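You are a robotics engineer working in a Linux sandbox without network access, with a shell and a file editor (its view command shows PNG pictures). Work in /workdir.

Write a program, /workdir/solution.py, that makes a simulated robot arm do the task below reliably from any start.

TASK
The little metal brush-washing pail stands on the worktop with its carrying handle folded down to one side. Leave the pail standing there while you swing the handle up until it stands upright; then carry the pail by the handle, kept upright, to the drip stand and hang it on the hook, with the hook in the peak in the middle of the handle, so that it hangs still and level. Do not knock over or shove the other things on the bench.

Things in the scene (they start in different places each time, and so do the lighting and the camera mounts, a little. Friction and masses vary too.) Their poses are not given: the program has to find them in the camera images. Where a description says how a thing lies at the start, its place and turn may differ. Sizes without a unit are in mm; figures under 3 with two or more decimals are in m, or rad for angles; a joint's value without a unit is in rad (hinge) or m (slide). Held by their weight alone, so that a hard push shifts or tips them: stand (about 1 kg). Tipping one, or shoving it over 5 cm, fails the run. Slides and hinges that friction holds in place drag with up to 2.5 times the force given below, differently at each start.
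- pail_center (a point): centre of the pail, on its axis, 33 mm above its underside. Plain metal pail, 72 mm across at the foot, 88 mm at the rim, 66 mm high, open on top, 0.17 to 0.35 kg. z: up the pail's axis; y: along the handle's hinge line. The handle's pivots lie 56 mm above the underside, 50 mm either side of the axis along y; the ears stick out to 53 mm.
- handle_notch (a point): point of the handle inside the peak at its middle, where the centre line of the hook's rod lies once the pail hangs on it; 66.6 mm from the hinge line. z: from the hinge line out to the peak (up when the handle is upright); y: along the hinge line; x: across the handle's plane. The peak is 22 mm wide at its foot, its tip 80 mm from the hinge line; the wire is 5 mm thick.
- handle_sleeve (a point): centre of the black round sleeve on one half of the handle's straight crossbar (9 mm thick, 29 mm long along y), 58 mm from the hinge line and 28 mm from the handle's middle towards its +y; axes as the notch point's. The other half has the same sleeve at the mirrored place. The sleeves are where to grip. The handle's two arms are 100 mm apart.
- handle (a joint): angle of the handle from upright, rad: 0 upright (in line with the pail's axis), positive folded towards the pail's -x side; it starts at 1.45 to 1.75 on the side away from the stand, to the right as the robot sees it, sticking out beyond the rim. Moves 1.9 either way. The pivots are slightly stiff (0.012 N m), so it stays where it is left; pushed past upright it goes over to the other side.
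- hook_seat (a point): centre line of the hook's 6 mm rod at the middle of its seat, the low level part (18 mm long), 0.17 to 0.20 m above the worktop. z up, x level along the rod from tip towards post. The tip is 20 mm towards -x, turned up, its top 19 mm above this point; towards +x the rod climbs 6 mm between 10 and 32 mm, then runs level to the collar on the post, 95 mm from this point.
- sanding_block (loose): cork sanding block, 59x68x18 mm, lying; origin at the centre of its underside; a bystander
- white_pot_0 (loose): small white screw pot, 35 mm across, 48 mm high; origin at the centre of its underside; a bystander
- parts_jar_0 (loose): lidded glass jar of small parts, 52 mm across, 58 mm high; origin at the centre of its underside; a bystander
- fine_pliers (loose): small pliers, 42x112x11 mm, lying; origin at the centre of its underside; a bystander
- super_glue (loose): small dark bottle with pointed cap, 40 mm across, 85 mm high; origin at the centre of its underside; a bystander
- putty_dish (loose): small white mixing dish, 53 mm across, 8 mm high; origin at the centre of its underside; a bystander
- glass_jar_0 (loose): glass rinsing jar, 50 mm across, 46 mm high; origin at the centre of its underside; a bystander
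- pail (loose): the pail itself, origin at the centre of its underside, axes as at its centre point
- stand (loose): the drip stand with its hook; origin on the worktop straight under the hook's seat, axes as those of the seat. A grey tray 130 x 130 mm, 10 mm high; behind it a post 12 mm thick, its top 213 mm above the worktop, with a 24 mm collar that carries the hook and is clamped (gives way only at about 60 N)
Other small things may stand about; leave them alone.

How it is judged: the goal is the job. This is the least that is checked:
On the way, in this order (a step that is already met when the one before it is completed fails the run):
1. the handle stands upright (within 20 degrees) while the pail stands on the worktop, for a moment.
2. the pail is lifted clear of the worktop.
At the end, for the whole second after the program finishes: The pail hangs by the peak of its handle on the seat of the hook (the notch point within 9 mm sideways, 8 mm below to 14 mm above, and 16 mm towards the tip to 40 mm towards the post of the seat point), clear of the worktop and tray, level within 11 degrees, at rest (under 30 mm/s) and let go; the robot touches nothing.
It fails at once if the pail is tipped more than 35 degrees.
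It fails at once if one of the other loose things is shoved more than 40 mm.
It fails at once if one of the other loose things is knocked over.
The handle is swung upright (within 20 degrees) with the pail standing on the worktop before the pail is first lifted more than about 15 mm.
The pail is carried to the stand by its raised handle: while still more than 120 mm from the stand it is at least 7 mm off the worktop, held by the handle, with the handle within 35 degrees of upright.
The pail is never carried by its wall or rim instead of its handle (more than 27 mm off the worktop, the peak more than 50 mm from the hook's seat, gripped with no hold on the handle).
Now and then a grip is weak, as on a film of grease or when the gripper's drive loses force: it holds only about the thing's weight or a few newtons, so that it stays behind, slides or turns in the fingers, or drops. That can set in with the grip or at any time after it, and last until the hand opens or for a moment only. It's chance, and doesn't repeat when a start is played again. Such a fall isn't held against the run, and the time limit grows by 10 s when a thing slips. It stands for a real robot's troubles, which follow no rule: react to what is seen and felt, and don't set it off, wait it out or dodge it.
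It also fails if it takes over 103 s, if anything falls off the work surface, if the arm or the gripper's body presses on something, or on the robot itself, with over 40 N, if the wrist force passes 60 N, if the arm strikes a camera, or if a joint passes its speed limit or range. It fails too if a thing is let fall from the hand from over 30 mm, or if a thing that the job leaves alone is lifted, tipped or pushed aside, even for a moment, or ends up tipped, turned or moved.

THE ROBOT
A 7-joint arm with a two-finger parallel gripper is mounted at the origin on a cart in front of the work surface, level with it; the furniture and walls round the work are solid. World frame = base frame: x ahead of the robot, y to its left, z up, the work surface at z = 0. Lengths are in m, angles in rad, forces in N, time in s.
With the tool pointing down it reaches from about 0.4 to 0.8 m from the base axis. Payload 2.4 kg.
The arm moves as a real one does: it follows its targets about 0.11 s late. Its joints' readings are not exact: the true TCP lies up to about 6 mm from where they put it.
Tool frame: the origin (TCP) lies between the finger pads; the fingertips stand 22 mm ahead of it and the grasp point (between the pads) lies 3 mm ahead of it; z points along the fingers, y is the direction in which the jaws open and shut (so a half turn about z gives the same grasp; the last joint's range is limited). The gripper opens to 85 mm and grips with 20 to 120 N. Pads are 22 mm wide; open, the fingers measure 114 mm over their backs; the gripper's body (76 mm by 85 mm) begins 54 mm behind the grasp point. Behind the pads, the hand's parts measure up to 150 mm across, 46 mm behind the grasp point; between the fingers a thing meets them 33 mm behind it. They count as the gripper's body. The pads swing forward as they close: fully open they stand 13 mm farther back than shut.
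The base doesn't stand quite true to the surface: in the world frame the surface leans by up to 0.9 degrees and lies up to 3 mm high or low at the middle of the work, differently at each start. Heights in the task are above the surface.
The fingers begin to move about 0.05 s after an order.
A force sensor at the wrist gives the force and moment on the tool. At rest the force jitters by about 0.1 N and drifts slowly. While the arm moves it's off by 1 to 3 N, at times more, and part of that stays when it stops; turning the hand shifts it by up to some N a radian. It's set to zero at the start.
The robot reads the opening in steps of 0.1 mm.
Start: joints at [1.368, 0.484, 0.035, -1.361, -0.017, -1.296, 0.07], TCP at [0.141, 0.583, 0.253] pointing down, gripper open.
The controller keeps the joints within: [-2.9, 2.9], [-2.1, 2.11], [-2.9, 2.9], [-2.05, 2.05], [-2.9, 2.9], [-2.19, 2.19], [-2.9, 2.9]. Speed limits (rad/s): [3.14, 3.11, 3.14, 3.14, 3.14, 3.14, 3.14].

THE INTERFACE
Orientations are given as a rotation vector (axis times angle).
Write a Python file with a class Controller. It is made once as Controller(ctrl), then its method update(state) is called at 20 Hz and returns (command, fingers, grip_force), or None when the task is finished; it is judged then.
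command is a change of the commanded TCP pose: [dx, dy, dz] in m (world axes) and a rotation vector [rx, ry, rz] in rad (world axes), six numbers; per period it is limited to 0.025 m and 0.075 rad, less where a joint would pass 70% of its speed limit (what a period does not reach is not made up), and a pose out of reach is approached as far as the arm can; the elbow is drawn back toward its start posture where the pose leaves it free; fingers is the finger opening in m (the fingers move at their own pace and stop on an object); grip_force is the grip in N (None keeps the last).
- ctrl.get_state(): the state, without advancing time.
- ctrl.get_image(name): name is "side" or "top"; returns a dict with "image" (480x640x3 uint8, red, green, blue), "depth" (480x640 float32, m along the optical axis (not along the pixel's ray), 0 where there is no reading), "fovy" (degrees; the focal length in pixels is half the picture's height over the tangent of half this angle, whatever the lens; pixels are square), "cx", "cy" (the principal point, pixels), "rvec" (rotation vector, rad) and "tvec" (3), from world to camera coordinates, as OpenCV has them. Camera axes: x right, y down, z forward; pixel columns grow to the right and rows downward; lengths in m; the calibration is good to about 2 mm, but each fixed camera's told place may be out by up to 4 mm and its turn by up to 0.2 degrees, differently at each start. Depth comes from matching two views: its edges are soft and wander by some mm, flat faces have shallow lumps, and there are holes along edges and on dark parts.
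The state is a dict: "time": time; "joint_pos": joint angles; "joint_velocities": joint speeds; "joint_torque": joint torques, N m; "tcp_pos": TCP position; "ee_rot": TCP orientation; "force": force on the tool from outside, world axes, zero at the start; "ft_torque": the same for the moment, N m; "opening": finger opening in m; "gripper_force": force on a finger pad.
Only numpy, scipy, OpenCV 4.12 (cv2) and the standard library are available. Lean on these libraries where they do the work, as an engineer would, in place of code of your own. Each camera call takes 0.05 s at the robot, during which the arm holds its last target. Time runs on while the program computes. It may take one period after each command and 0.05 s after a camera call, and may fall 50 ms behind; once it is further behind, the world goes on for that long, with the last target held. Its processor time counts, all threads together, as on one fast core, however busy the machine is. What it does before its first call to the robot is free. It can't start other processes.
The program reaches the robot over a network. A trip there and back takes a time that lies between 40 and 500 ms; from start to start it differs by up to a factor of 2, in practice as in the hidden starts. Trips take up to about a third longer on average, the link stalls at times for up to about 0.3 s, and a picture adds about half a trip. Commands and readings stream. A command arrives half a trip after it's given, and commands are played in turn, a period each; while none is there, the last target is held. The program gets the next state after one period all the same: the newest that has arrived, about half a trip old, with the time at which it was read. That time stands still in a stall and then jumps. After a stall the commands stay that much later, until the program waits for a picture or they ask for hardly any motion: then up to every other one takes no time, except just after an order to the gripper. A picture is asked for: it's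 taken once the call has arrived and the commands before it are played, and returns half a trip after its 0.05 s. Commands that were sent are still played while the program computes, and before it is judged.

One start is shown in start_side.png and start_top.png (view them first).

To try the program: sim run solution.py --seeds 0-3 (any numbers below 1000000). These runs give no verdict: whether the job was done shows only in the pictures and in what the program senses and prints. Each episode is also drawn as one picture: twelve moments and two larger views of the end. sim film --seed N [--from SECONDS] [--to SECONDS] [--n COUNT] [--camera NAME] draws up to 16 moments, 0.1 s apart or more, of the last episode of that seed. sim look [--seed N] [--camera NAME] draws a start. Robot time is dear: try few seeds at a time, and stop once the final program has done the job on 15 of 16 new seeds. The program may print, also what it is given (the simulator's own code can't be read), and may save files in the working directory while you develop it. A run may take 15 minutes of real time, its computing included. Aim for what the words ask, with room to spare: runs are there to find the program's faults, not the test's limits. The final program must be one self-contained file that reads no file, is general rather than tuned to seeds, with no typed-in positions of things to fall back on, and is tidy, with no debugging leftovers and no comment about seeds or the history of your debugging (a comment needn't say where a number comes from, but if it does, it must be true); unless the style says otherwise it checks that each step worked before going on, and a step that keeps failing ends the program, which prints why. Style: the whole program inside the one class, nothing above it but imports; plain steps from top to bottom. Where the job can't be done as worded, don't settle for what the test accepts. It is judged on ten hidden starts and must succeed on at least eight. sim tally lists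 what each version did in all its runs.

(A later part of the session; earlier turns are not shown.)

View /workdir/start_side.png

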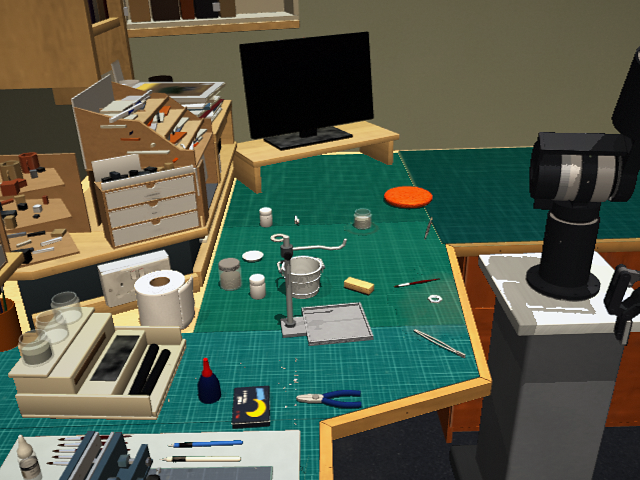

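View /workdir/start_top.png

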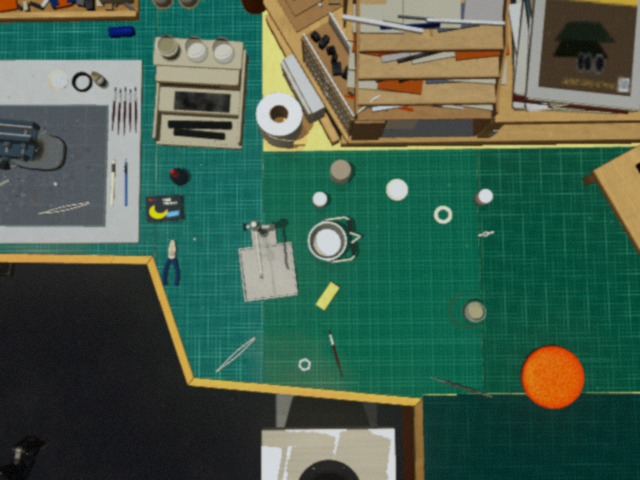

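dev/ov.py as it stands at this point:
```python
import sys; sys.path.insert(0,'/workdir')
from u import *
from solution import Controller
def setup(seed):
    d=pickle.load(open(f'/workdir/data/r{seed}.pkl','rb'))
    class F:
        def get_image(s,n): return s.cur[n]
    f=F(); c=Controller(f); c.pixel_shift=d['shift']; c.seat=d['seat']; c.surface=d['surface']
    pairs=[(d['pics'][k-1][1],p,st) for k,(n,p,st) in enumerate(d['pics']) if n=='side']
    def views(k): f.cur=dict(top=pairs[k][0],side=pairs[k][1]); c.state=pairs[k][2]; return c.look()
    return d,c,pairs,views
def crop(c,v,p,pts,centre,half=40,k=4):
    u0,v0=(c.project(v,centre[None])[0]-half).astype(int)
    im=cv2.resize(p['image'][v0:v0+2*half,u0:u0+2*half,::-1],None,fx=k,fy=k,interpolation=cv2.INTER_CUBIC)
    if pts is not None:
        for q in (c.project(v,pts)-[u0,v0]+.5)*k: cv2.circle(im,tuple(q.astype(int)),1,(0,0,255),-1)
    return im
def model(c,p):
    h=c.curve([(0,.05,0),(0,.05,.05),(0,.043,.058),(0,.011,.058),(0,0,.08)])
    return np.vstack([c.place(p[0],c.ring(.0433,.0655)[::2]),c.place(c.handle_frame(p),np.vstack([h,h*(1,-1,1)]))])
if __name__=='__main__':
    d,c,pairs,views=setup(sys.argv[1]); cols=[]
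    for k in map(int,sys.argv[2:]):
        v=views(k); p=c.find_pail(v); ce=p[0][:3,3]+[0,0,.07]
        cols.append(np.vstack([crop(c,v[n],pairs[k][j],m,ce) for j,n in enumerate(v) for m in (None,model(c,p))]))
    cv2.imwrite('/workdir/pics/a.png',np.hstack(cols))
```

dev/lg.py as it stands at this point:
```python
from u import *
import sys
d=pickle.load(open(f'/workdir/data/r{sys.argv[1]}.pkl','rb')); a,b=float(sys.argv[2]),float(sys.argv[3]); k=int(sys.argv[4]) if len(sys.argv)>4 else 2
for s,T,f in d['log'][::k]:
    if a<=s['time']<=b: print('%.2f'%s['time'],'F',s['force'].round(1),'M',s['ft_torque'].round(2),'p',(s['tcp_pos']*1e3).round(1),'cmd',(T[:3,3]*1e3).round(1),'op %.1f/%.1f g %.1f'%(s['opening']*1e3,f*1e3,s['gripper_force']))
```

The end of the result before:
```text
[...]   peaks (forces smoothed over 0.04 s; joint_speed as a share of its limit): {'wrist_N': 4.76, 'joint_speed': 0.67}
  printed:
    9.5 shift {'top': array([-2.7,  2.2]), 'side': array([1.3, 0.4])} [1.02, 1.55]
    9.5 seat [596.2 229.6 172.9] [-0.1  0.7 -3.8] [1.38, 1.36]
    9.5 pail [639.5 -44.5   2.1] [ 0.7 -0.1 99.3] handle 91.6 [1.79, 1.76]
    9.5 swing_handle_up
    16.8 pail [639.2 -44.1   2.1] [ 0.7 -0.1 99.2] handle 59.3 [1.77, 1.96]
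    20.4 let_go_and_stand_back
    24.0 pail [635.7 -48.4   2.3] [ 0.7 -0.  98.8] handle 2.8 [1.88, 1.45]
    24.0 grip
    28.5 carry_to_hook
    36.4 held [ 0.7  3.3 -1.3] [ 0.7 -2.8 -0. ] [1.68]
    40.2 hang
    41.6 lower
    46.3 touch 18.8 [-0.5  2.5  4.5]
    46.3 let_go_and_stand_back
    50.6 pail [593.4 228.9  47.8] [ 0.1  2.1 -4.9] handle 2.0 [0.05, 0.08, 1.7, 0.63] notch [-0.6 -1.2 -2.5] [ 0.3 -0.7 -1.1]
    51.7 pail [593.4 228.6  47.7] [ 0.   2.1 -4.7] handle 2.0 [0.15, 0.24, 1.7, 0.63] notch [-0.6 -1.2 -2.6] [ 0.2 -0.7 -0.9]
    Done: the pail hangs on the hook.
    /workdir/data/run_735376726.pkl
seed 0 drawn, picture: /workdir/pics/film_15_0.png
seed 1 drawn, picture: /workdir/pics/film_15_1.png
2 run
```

```bash
cd /workdir/dev; cat > ov2.py <<'E'
from ov import *
# held and hanging overlays
cols=[]
for seed in sys.argv[1:]:
    d,c,pairs,views=setup(seed)
    ks=[m[2] for m in d['marks'] if m[3][0]=='held'][-1:]
    names=[n for n,_,_ in d['pics']]
    for k in [names[:q].count('side')-1 for q in ks]:
        v=views(k); ce=c.hand_pose()[:3,3]-[0,0,.04]
        cols.append(np.vstack([crop(c,v[n],pairs[k][j],None,ce,48,5) for j,n in enumerate(v)]))
    v=views(-1); p=c.find_pail(v); ce=p[0][:3,3]+[0,0,.08]
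    cols.append(np.vstack([crop(c,v[n],pairs[-1][j],model(c,p)[::2],ce,48,5) for j,n in enumerate(v)]))
cv2.imwrite('../pics/a.png',np.vstack([np.hstack((cols+[0*cols[0]]*3)[i:i+4]) for i in range(0,len(cols),4)]))
E
python3 ov2.py 0 1; python3 lg.py 1 41 48 2;  python3 lg.py 0 43 46 2; python3 lg.py 1 16.5 21 4;  python3 lg.py 1 28.5 37 6
```

View /workdir/pics/a.png

```text
41.03 F [ 0.2  0.9 -2.4] M [ 0.07  0.07 -0.02] p [599.8 262.8 199.9] cmd [599.6 262.7 185.1] op 6.4/0.0 g 68.2
41.12 F [ 0.6  0.7 -2.2] M [ 0.07  0.06 -0.01] p [599.7 262.8 196. ] cmd [599.6 262.7 185.1] op 6.4/0.0 g 68.2
41.23 F [-0.4  0.1 -3. ] M [ 0.07  0.06 -0.01] p [599.6 262.7 191.8] cmd [599.6 262.7 185.1] op 6.4/0.0 g 68.2
41.34 F [-0.   0.5 -2.3] M [ 0.08  0.06 -0.  ] p [599.5 262.6 188.3] cmd [599.6 262.7 185.1] op 6.4/0.0 g 68.2
41.43 F [-0.9  0.7 -2.4] M [ 0.07  0.06 -0.03] p [599.5 262.6 186.2] cmd [599.6 262.7 185.1] op 6.4/0.0 g 68.2
41.46 F [-0.6  0.2 -1.7] M [ 0.07  0.05 -0.01] p [599.5 262.5 185.8] cmd [599.6 262.7 185.1] op 6.4/0.0 g 68.2
41.61 F [-0.6  0.6 -2.6] M [ 0.07  0.08 -0.02] p [599.5 262.7 185. ] cmd [599.6 262.7 185.1] op 6.4/0.0 g 68.2
41.73 F [-0.8  0.7 -2.5] M [ 0.07  0.07 -0.02] p [599.6 262.7 185. ] cmd [599.6 262.7 185.1] op 6.4/0.0 g 68.2
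41.81 F [-0.8  0.8 -2.4] M [ 0.07  0.07 -0.03] p [599.6 262.7 184.9] cmd [599.6 262.7 185.1] op 6.4/0.0 g 68.2
41.92 F [-0.7  0.5 -2.4] M [ 0.06  0.06 -0.02] p [599.6 262.7 184.8] cmd [599.6 262.7 184.8] op 6.4/0.0 g 68.2
42.02 F [-0.6  0.6 -2.6] M [ 0.08  0.05 -0.02] p [599.5 262.7 184.7] cmd [599.6 262.7 184.3] op 6.4/0.0 g 68.2
42.12 F [-0.8  0.6 -2.4] M [ 0.07  0.07 -0.01] p [599.5 262.7 184.7] cmd [599.6 262.7 183.8] op 6.4/0.0 g 68.2
42.23 F [-0.5  0.5 -2.3] M [ 0.06  0.05 -0.02] p [599.6 262.7 184.6] cmd [599.6 262.7 183.3] op 6.4/0.0 g 68.2
42.33 F [-0.3  0.8 -2.4] M [ 0.09  0.05 -0.02] p [599.6 262.7 184.3] cmd [599.6 262.7 182.8] op 6.4/0.0 g 68.2
42.42 F [-0.5  0.8 -2.7] M [ 0.07  0.05 -0.01] p [599.6 262.7 184.1] cmd [599.6 262.7 182.3] op 6.4/0.0 g 68.2
42.53 F [-0.4  0.7 -2.7] M [ 0.08  0.05 -0.02] p [599.6 262.7 183.8] cmd [599.6 262.7 181.8] op 6.4/0.0 g 68.2
42.63 F [-0.6  0.3 -2.5] M [ 0.08  0.05 -0.01] p [599.6 262.7 183.6] cmd [599.6 262.7 181.3] op 6.4/0.0 g 68.2
42.69 F [-0.7  0.6 -2.3] M [ 0.06  0.07 -0.02] p [599.6 262.7 183.4] cmd [599.6 262.7 180.8] op 6.4/0.0 g 68.2
42.83 F [-0.5  0.4 -2.8] M [ 0.08  0.06 -0.02] p [599.6 262.7 182.4] cmd [599.6 262.7 180.3] op 6.4/0.0 g 68.2
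42.93 F [-0.8  0.4 -3.1] M [ 0.07  0.08 -0.  ] p [599.6 262.7 181.7] cmd [599.6 262.7 179.8] op 6.4/0.0 g 68.2
43.02 F [-0.9  0.3 -2.5] M [ 0.07  0.07 -0.01] p [599.6 262.7 181.1] cmd [599.6 262.7 179.3] op 6.4/0.0 g 68.2
43.13 F [-0.8  0.4 -2.7] M [ 0.08  0.06 -0.01] p [599.6 262.7 180.5] cmd [599.6 262.7 178.8] op 6.4/0.0 g 68.2
43.22 F [-0.8  0.7 -2.4] M [ 0.08  0.04 -0.01] p [599.6 262.7 180.1] cmd [599.6 262.7 178.3] op 6.4/0.0 g 68.2
43.33 F [-0.8  0.7 -2.7] M [ 0.08  0.06 -0.01] p [599.6 262.7 179.5] cmd [599.6 262.7 177.8] op 6.4/0.0 g 68.2
43.43 F [-0.8  0.5 -2.6] M [ 0.08  0.06 -0.01] p [599.6 262.7 179. ] cmd [599.6 262.7 177.3] op 6.4/0.0 g 68.2
43.53 F [-1.3  0.9 -2.6] M [ 0.08  0.05 -0.01] p [599.6 262.7 178.5] cmd [599.6 262.7 176.8] op 6.4/0.0 g 68.2
43.63 F [-0.4  0.5 -2.3] M [0.06 0.06 0.  ] p [599.6 262.7 178. ] cmd [599.6 262.7 176.3] op 6.4/0.0 g 68.2
43.73 F [-0.5  0.4 -2.9] M [ 0.08  0.06 -0.01] p [599.6 262.7 177.5] cmd [599.6 262.7 175.8] op 6.4/0.0 g 68.2
43.83 F [-0.2  0.5 -2.8] M [0.06 0.06 0.01] p [599.6 262.7 177. ] cmd [599.6 262.7 175.3] op 6.4/0.0 g 68.2
43.90 F [-0.5  0.1 -2.9] M [ 0.08  0.06 -0.01] p [599.6 262.7 176.7] cmd [599.6 262.7 174.8] op 6.4/0.0 g 68.2
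44.03 F [-0.7  0.5 -2.6] M [ 0.07  0.06 -0.01] p [599.6 262.7 176. ] cmd [599.6 262.7 174.3] op 6.4/0.0 g 68.2
44.12 F [-0.4  0.6 -2.7] M [ 0.06  0.06 -0.01] p [599.6 262.7 175.5] cmd [599.6 262.7 173.8] op 6.4/0.0 g 68.2
44.23 F [-0.8  0.4 -2.6] M [ 0.05  0.06 -0.01] p [599.6 262.7 175. ] cmd [599.6 262.7 173.3] op 6.4/0.0 g 68.2
44.33 F [-0.5  0.8 -2.9] M [ 0.08  0.07 -0.02] p [599.6 262.7 174.5] cmd [599.6 262.7 172.8] op 6.4/0.0 g 68.2
44.43 F [-0.5  0.6 -2.7] M [ 0.06  0.06 -0.01] p [599.6 262.7 174. ] cmd [599.6 262.7 172.3] op 6.4/0.0 g 68.2
44.53 F [-0.2  0.8 -2.6] M [ 0.07  0.07 -0.01] p [599.6 262.7 173.5] cmd [599.6 262.7 171.8] op 6.4/0.0 g 68.2
44.62 F [-0.5  0.5 -2.5] M [ 0.07  0.06 -0.01] p [599.6 262.7 173.1] cmd [599.6 262.7 171.3] op 6.4/0.0 g 68.2
44.73 F [-0.3  0.5 -2.7] M [ 0.09  0.05 -0.02] p [599.6 262.7 172.5] cmd [599.6 262.7 170.8] op 6.4/0.0 g 68.2
44.82 F [-0.4  0.2 -2.9] M [ 0.07  0.06 -0.01] p [599.6 262.7 172.1] cmd [599.6 262.7 170.3] op 6.4/0.0 g 68.2
44.92 F [-0.5  0.5 -3. ] M [ 0.08  0.06 -0.01] p [599.5 262.7 171.6] cmd [599.6 262.7 169.8] op 6.4/0.0 g 68.2
45.03 F [-0.4  0.4 -3. ] M [ 0.08  0.06 -0.01] p [599.6 262.7 171. ] cmd [599.6 262.7 169.3] op 6.4/0.0 g 68.2
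45.12 F [-0.7  0.7 -2.7] M [ 0.07  0.07 -0.02] p [599.6 262.7 170.6] cmd [599.6 262.7 168.8] op 6.4/0.0 g 68.2
45.23 F [-0.5  0.1 -2.7] M [ 0.08  0.05 -0.  ] p [599.6 262.7 170. ] cmd [599.6 262.7 168.3] op 6.4/0.0 g 68.2
45.33 F [-0.6  0.7 -2.8] M [ 0.09  0.05 -0.02] p [599.6 262.7 169.5] cmd [599.6 262.7 167.8] op 6.4/0.0 g 68.2
45.42 F [-0.6  0.8 -2.2] M [ 0.13  0.05 -0.  ] p [599.6 262.8 169.1] cmd [599.6 262.7 167.3] op 6.4/0.0 g 68.2
45.53 F [-0.3  1.1 -2. ] M [0.18 0.04 0.  ] p [599.6 262.9 168.6] cmd [599.6 262.7 166.8] op 6.4/0.0 g 68.2
45.62 F [-0.5  1.4 -1.5] M [ 0.26  0.05 -0.01] p [599.7 263.  168.2] cmd [599.6 262.7 166.3] op 6.4/0.0 g 68.3
45.73 F [-0.4  1.9 -1.6] M [0.34 0.03 0.01] p [599.7 263.1 167.7] cmd [599.6 262.7 165.8] op 6.4/0.0 g 68.3
45.83 F [-0.4  2.3 -1.3] M [0.33 0.02 0.03] p [599.7 263.1 167.2] cmd [599.6 262.7 165.3] op 6.4/0.0 g 68.3
45.93 F [-0.5  2.7 -0.4] M [0.36 0.06 0.01] p [599.6 263.1 166.7] cmd [599.6 262.7 164.8] op 6.4/0.0 g 68.4
46.03 F [-0.5  2.9  0.8] M [ 0.35  0.06 -0.01] p [599.7 263.1 166.3] cmd [599.6 262.7 164.7] op 6.4/0.0 g 68.5
46.13 F [-0.9  3.   2. ] M [ 0.28  0.05 -0.02] p [599.7 263.  165.9] cmd [599.6 262.7 165.4] op 6.6/0.0 g 68.7
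46.18 F [-0.8  2.5  2.4] M [ 0.25  0.06 -0.01] p [599.7 263.  165.8] cmd [599.6 262.7 166.2] op 6.6/0.0 g 68.7
46.33 F [-0.5  2.5  4.5] M [ 0.16 -0.   -0.  ] p [599.8 263.  165.3] cmd [599.6 262.7 166.3] op 6.6/5.6 g 68.9
46.44 F [-0.7  2.5  4.1] M [ 0.17  0.   -0.01] p [599.8 263.  165.3] cmd [599.6 262.7 166.3] op 6.6/6.5 g 68.9
46.53 F [-0.8  2.6  4.3] M [ 0.18  0.02 -0.02] p [599.8 263.  165.3] cmd [599.6 262.7 166.3] op 6.6/7.5 g 68.9
46.63 F [0.2 3.5 3.6] M [ 0.39 -0.16  0.04] p [599.6 262.9 165.3] cmd [599.6 262.7 166.3] op 6.6/8.5 g 68.9
46.73 F [0.5 3.  3.1] M [ 0.39 -0.15  0.02] p [599.4 262.8 165.3] cmd [599.6 262.7 166.3] op 7.1/9.5 g 47.2
46.83 F [0.5 3.1 2.2] M [ 0.38 -0.14  0.03] p [599.3 262.4 165.3] cmd [599.6 262.7 166.3] op 8.1/10.5 g 21.1
46.93 F [-0.3  2.6  1. ] M [ 0.3  -0.06  0.03] p [599.2 262.2 165.2] cmd [599.6 262.7 166.3] op 9.0/11.5 g 0.9
47.03 F [-0.7  0.9  0.4] M [-0.02  0.04  0.01] p [599.  261.6 165.2] cmd [599.6 262.7 166.3] op 9.9/12.0 g 0.0
47.12 F [-0.6  0.7  0.4] M [-0.02  0.03 -0.03] p [599.  261.5 165.2] cmd [599.6 262.7 166.3] op 10.7/18.4 g 0.0
47.23 F [-0.9  0.6  0.6] M [-0.01  0.02 -0.01] p [599.  261.5 165.3] cmd [599.6 262.7 166.3] op 11.8/24.8 g 0.0
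47.33 F [-0.6  0.4  0.7] M [-0.01  0.03 -0.01] p [599.2 261.5 165.7] cmd [599.6 262.7 166.3] op 14.1/28.0 g 0.0
47.43 F [-0.5  0.4  0.5] M [-0.03  0.04 -0.02] p [599.4 261.7 166.1] cmd [599.6 262.7 166.3] op 20.6/28.0 g 0.0
47.53 F [-0.6  0.7  0.5] M [-0.    0.02 -0.02] p [599.5 261.7 166.2] cmd [599.5 262.7 167.1] op 26.9/28.0 g 0.0
47.62 F [-0.8  0.5  0.4] M [-0.01  0.03 -0.  ] p [599.6 261.7 166.2] cmd [599.3 262.6 172.4] op 27.9/28.0 g 0.0
47.73 F [-0.7  0.5  0.4] M [-0.01  0.03 -0.02] p [599.7 261.8 166.3] cmd [598.8 262.6 181.1] op 27.9/28.0 g 0.0
47.83 F [-0.7  0.6  0.3] M [0.   0.03 0.01] p [599.8 262.1 166.7] cmd [598.3 262.5 191.4] op 27.9/28.0 g 0.0
47.93 F [-0.2  0.1 -0.4] M [-0.01  0.03 -0.02] p [599.5 262.3 170.2] cmd [597.8 262.4 201.1] op 27.9/28.0 g 0.0
43.01 F [-0.2 -0.9 -2.7] M [ 0.05 -0.01 -0.  ] p [661.3 175.8 202.8] cmd [661.3 175.7 201.3] op 6.6/0.0 g 68.1
43.13 F [-0.1 -1.1 -2.7] M [ 0.07 -0.04 -0.01] p [661.3 175.8 202.1] cmd [661.3 175.7 200.8] op 6.6/0.0 g 68.1
43.23 F [-0.1 -0.6 -2.3] M [ 0.13 -0.01 -0.  ] p [661.3 175.9 201.6] cmd [661.3 175.7 200.3] op 6.6/0.0 g 68.2
43.33 F [ 0.  -0.2 -1.8] M [ 0.2   0.01 -0.01] p [661.4 175.9 201.2] cmd [661.3 175.7 199.8] op 6.6/0.0 g 68.2
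43.42 F [-0.1  0.3 -2. ] M [ 0.26  0.02 -0.02] p [661.4 176.  200.8] cmd [661.3 175.7 199.3] op 6.6/0.0 g 68.2
43.52 F [-0.3  0.3 -1.7] M [ 0.27  0.01 -0.03] p [661.4 176.  200.4] cmd [661.3 175.7 198.8] op 6.6/0.0 g 68.2
43.62 F [ 0.2  0.4 -1.7] M [ 0.26  0.02 -0.02] p [661.4 176.  199.8] cmd [661.3 175.7 198.3] op 6.6/0.0 g 68.2
43.73 F [-0.4  0.7 -1.7] M [ 0.28  0.03 -0.02] p [661.3 176.  199.2] cmd [661.3 175.7 197.8] op 6.6/0.0 g 68.2
43.83 F [-0.   0.5 -1.6] M [ 0.27  0.   -0.03] p [661.3 176.1 198.7] cmd [661.3 175.7 197.3] op 6.6/0.0 g 68.2
43.88 F [-0.   0.1 -1.7] M [ 0.27  0.03 -0.03] p [661.3 176.1 198.4] cmd [661.3 175.7 196.8] op 6.6/0.0 g 68.2
44.03 F [-0.3 -0.  -1.6] M [ 0.26  0.03 -0.02] p [661.3 176.1 197.6] cmd [661.3 175.7 196.3] op 6.6/0.0 g 68.2
44.13 F [-0.3  0.2 -1.6] M [ 0.25  0.   -0.02] p [661.3 176.  197.2] cmd [661.3 175.7 195.8] op 6.6/0.0 g 68.2
44.23 F [-0.1  0.3 -1.1] M [ 0.22  0.04 -0.03] p [661.3 176.  196.9] cmd [661.3 175.7 195.6] op 6.6/0.0 g 68.3
44.33 F [-0.8 -0.2 -0.3] M [ 0.15  0.04 -0.03] p [661.4 176.1 196.6] cmd [661.3 175.7 196.2] op 6.6/0.0 g 68.4
44.42 F [-0.7  0.4  0.9] M [ 0.1   0.05 -0.01] p [661.4 176.  196.3] cmd [661.3 175.7 196.8] op 6.6/0.0 g 68.5
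44.51 F [-0.2 -0.   1. ] M [ 0.08  0.03 -0.03] p [661.5 176.  196.2] cmd [661.3 175.7 196.9] op 6.6/5.6 g 68.5
44.62 F [-0.2 -0.   1.3] M [ 0.09  0.04 -0.03] p [661.5 176.  196.2] cmd [661.3 175.7 196.9] op 6.6/6.5 g 68.5
44.73 F [0.2 0.2 0.8] M [ 0.15 -0.1   0.  ] p [661.4 176.  196.2] cmd [661.3 175.7 196.9] op 6.6/7.5 g 68.6
44.83 F [0.6 0.4 0.8] M [ 0.21 -0.14  0.01] p [661.3 176.  196.2] cmd [661.3 175.7 196.9] op 6.8/8.5 g 61.0
44.93 F [0.8 1.1 0.1] M [ 0.26 -0.12  0.02] p [661.1 175.9 196.2] cmd [661.3 175.7 196.9] op 7.6/9.5 g 33.4
45.03 F [0.4 0.8 0.4] M [ 0.27 -0.11 -0.01] p [661.  175.9 196.2] cmd [661.3 175.7 196.9] op 8.5/10.5 g 8.9
45.12 F [-0.2 -1.2  0.2] M [-0.04 -0.02 -0.02] p [660.9 175.6 196.3] cmd [661.3 175.7 196.9] op 9.4/11.5 g 0.0
45.23 F [-0.4 -1.4  0.1] M [-0.05 -0.03  0.  ] p [661.1 175.  196.5] cmd [661.3 175.7 196.9] op 10.5/12.0 g 0.0
45.33 F [ 0.1 -1.  -0. ] M [-0.04 -0.04 -0.01] p [661.2 175.  196.5] cmd [661.3 175.7 196.9] op 11.5/18.4 g 0.0
45.43 F [-0.3 -1.3 -0.1] M [-0.04 -0.02 -0.01] p [661.3 175.  196.6] cmd [661.3 175.7 196.9] op 12.0/24.8 g 0.0
45.53 F [-0.  -1.1  0.2] M [-0.03 -0.01 -0.01] p [661.3 175.  196.6] cmd [661.3 175.7 196.9] op 17.8/28.0 g 0.0
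45.56 F [-0.1 -1.2  0.1] M [-0.04 -0.01 -0.01] p [661.3 175.  196.6] cmd [661.3 175.7 196.9] op 18.9/28.0 g 0.0
45.73 F [ 0.  -1.3 -0. ] M [-0.03 -0.02 -0.02] p [661.3 175.  196.6] cmd [661.4 175.7 199.8] op 27.9/28.0 g 0.0
45.83 F [ 0.1 -1.2  0.1] M [-0.03 -0.03 -0.02] p [661.3 175.  196.6] cmd [661.6 175.8 207.1] op 27.9/28.0 g 0.0
45.92 F [-0.2 -1.1  0. ] M [-0.03 -0.03 -0.01] p [661.3 175.  196.6] cmd [661.8 175.8 216.8] op 27.9/28.0 g 0.0
16.62 F [-0.4 -0.  -0.4] M [-0.55 -0.09  0.01] p [ 620.  -104.    88.8] cmd [ 620.  -104.2   88.8] op 14.3/0.0 g 0.0
16.79 F [-0.3 -0.2  0.2] M [-0.51 -0.07 -0.06] p [ 620.  -104.2   88.9] cmd [ 620.  -104.2   88.9] op 6.7/0.0 g 60.5
17.70 F [-0.4  0.4 -1. ] M [-0.61 -0.03 -0.01] p [ 620.  -104.3   88.9] cmd [ 619.9 -103.5   90.1] op 6.4/0.0 g 68.2
17.89 F [-0.3 -0.1  0.4] M [-0.52  0.02  0.04] p [ 620.  -104.2   88.8] cmd [ 619.7 -102.    92.7] op 6.4/0.0 g 68.4
18.10 F [ 0.4  0.4 -1. ] M [-0.57 -0.06 -0.06] p [ 619.8 -103.3   90.7] cmd [619.3 -99.6  96.2] op 6.4/0.0 g 68.2
18.27 F [ 0.5  0.4 -1.1] M [-0.62 -0.05 -0.05] p [ 619.6 -101.4   93.7] cmd [618.8 -96.3 100.4] op 6.4/0.0 g 68.2
18.50 F [-0.6  0.3 -0. ] M [-0.48 -0.07 -0.07] p [619.2 -98.2  97.9] cmd [618.2 -92.  104.9] op 6.4/0.0 g 68.3
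18.70 F [ 0.3 -0.6 -0.3] M [-0.41 -0.06 -0.05] p [618.7 -94.5 102.3] cmd [617.4 -87.  109.2] op 6.4/0.0 g 68.3
18.90 F [-0.  -0.6 -0.2] M [-0.41 -0.06 -0.07] p [617.9 -90.  106.8] cmd [616.6 -81.4 113.1] op 6.4/0.0 g 68.2
19.07 F [-0.6 -0.8 -2. ] M [-0.42 -0.05 -0.01] p [617.2 -85.4 110.6] cmd [615.6 -75.3 116.4] op 6.4/0.0 g 68.2
19.29 F [ 0.2 -0.  -3. ] M [-0.37 -0.02 -0.  ] p [616.1 -79.2 114.6] cmd [614.7 -69.3 118.8] op 6.4/0.0 g 68.2
19.49 F [-0.4 -0.2 -2.3] M [-0.32 -0.03 -0.01] p [615.1 -73.3 117.5] cmd [613.8 -63.6 120.6] op 6.4/0.0 g 68.2
19.68 F [-1.6 -0.8 -2. ] M [-0.23  0.   -0.01] p [614.1 -67.7 119.7] cmd [613.  -58.7 121.5] op 6.4/0.0 g 68.2
19.89 F [-0.4  0.7 -2.4] M [-0.11  0.02  0.  ] p [613.1 -61.5 121.3] cmd [612.3 -54.7 122. ] op 6.4/0.0 g 68.2
20.10 F [-0.8  0.5 -3.1] M [-0.01  0.02 -0.01] p [612.4 -56.4 122.1] cmd [611.9 -52.1 122.3] op 6.4/0.0 g 68.2
20.28 F [-0.8  0.3 -2.4] M [ 0.04  0.05 -0.  ] p [612.  -53.3 122.3] cmd [611.8 -51.2 122.3] op 6.4/0.0 g 68.2
20.48 F [-0.3 -0.  -2.7] M [0.07 0.08 0.01] p [611.7 -51.5 122.2] cmd [611.8 -51.2 122.3] op 6.4/7.0 g 68.2
20.70 F [-0.1 -0.  -2.3] M [0.08 0.07 0.01] p [611.7 -51.3 122.5] cmd [611.8 -51.2 122.3] op 6.7/9.0 g 60.6
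20.90 F [-0.4 -0.8 -2.6] M [ 0.07  0.06 -0.02] p [611.4 -52.1 122.7] cmd [611.8 -51.2 122.3] op 8.4/11.0 g 10.6
28.59 F [-1.2  0.3  2.1] M [0.05 0.15 0.02] p [608.1 -55.8 119.7] cmd [608.  -55.9 124.8] op 6.6/0.0 g 68.3
28.89 F [ 0.1 -0.1 -1.8] M [-0.05 -0.06 -0.01] p [608.1 -55.8 119.8] cmd [608.  -55.9 147.5] op 6.6/0.0 g 68.2
29.19 F [-1.5  0.6 -3.1] M [-0.08  0.06  0.  ] p [607.8 -55.9 136.8] cmd [607.7 -54.9 152.7] op 6.4/0.0 g 68.2
29.48 F [-0.5 -0.1 -2.8] M [-0.09  0.05 -0.02] p [608.3 -55.8 153. ] cmd [605.7 -47.4 152.7] op 6.4/0.0 g 68.2
29.79 F [-0.9 -0.  -3.3] M [-0.12  0.06  0.  ] p [607.1 -51.5 153. ] cmd [601.9 -33.7 152.8] op 6.4/0.0 g 68.2
30.09 F [-0.1  0.6 -3.4] M [-0.09  0.06 -0.  ] p [603.8 -40.2 152.9] cmd [596.8 -15.1 152.9] op 6.4/0.0 g 68.2
30.39 F [-0.1  0.8 -3.3] M [-0.07  0.09  0.  ] p [599.3 -23.6 153. ] cmd [590.7   7.  152.9] op 6.4/0.0 g 68.2
30.69 F [-1.3  0.1 -2.1] M [-0.04  0.08 -0.01] p [593.6  -2.8 153.1] cmd [584.1  31.4 153. ] op 6.4/0.0 g 68.2
30.98 F [ 0.  -1.3 -3.5] M [-0.02  0.08 -0.  ] p [587.3  20.1 153.2] cmd [577.1  56.6 153.1] op 6.4/0.0 g 68.2
31.29 F [-0.4  1.5 -2.3] M [-0.    0.07 -0.01] p [580.3  45.8 153.3] cmd [570.3  81.4 153.2] op 6.4/0.0 g 68.2
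31.55 F [-0.4  0.6 -2.9] M [ 0.03  0.06 -0.02] p [574.3  67.6 153.4] cmd [564.  104.4 153.3] op 6.4/0.0 g 68.2
31.89 F [ 0.1  0.6 -3.6] M [ 0.04  0.04 -0.01] p [566.8  95.1 154. ] cmd [558.6 124.3 153.4] op 6.4/0.0 g 68.2
32.18 F [-1.1  0.5 -3.3] M [ 0.07  0.04 -0.01] p [561.4 116.1 155. ] cmd [554.3 139.8 153.4] op 6.4/0.0 g 68.2
32.48 F [-1.   0.8 -3.2] M [ 0.09  0.01 -0.01] p [556.5 133.3 154.6] cmd [551.6 149.5 153.4] op 6.4/0.0 g 68.2
32.79 F [-0.9  1.  -2.2] M [ 0.1  -0.01 -0.01] p [552.1 146.6 154.2] cmd [550.9 152.2 153.5] op 6.4/0.0 g 68.2
33.08 F [-0.9 -0.  -2.7] M [ 0.09 -0.01 -0.01] p [550.8 151.9 153.7] cmd [550.9 152.2 153.5] op 6.4/0.0 g 68.2
33.39 F [-0.6  0.5 -3.3] M [ 0.07 -0.   -0.01] p [551.  152.7 153.4] cmd [550.9 152.2 153.5] op 6.4/0.0 g 68.2
33.69 F [-0.6  0.7 -2.9] M [ 0.09 -0.   -0.01] p [550.8 152.2 153.5] cmd [550.9 152.2 153.5] op 6.4/0.0 g 68.2
33.98 F [-0.5  0.3 -3. ] M [ 0.09 -0.01 -0.03] p [550.9 152.2 153.5] cmd [550.9 152.2 153.5] op 6.4/0.0 g 68.2
34.27 F [-0.6  0.6 -3. ] M [ 0.1  -0.01 -0.01] p [550.9 152.2 153.5] cmd [550.9 152.2 153.5] op 6.4/0.0 g 68.2
34.59 F [-0.4  0.5 -2.8] M [ 0.09 -0.03 -0.01] p [550.9 152.2 153.5] cmd [550.9 152.2 153.5] op 6.4/0.0 g 68.2
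34.88 F [-0.6  0.4 -2.7] M [ 0.09 -0.02 -0.01] p [550.9 152.2 153.5] cmd [550.9 152.2 153.5] op 6.4/0.0 g 68.2
35.18 F [-0.7  0.4 -2.8] M [ 0.08 -0.01 -0.01] p [550.9 152.2 153.5] cmd [550.9 152.2 153.5] op 6.4/0.0 g 68.2
35.48 F [-0.6  0.6 -2.9] M [ 0.08 -0.02 -0.01] p [550.9 152.2 153.5] cmd [550.9 152.2 153.5] op 6.4/0.0 g 68.2
35.77 F [-0.6  0.5 -3.1] M [ 0.08 -0.    0.  ] p [550.9 152.2 153.5] cmd [550.9 152.2 153.5] op 6.4/0.0 g 68.2
36.08 F [-0.5  0.5 -2.6] M [ 0.1   0.01 -0.02] p [550.9 152.2 153.5] cmd [550.9 152.2 153.5] op 6.4/0.0 g 68.2
36.38 F [-0.8  0.6 -2.5] M [ 0.08 -0.03 -0.02] p [550.9 152.2 153.5] cmd [550.8 152.4 153.8] op 6.4/0.0 g 68.2
```

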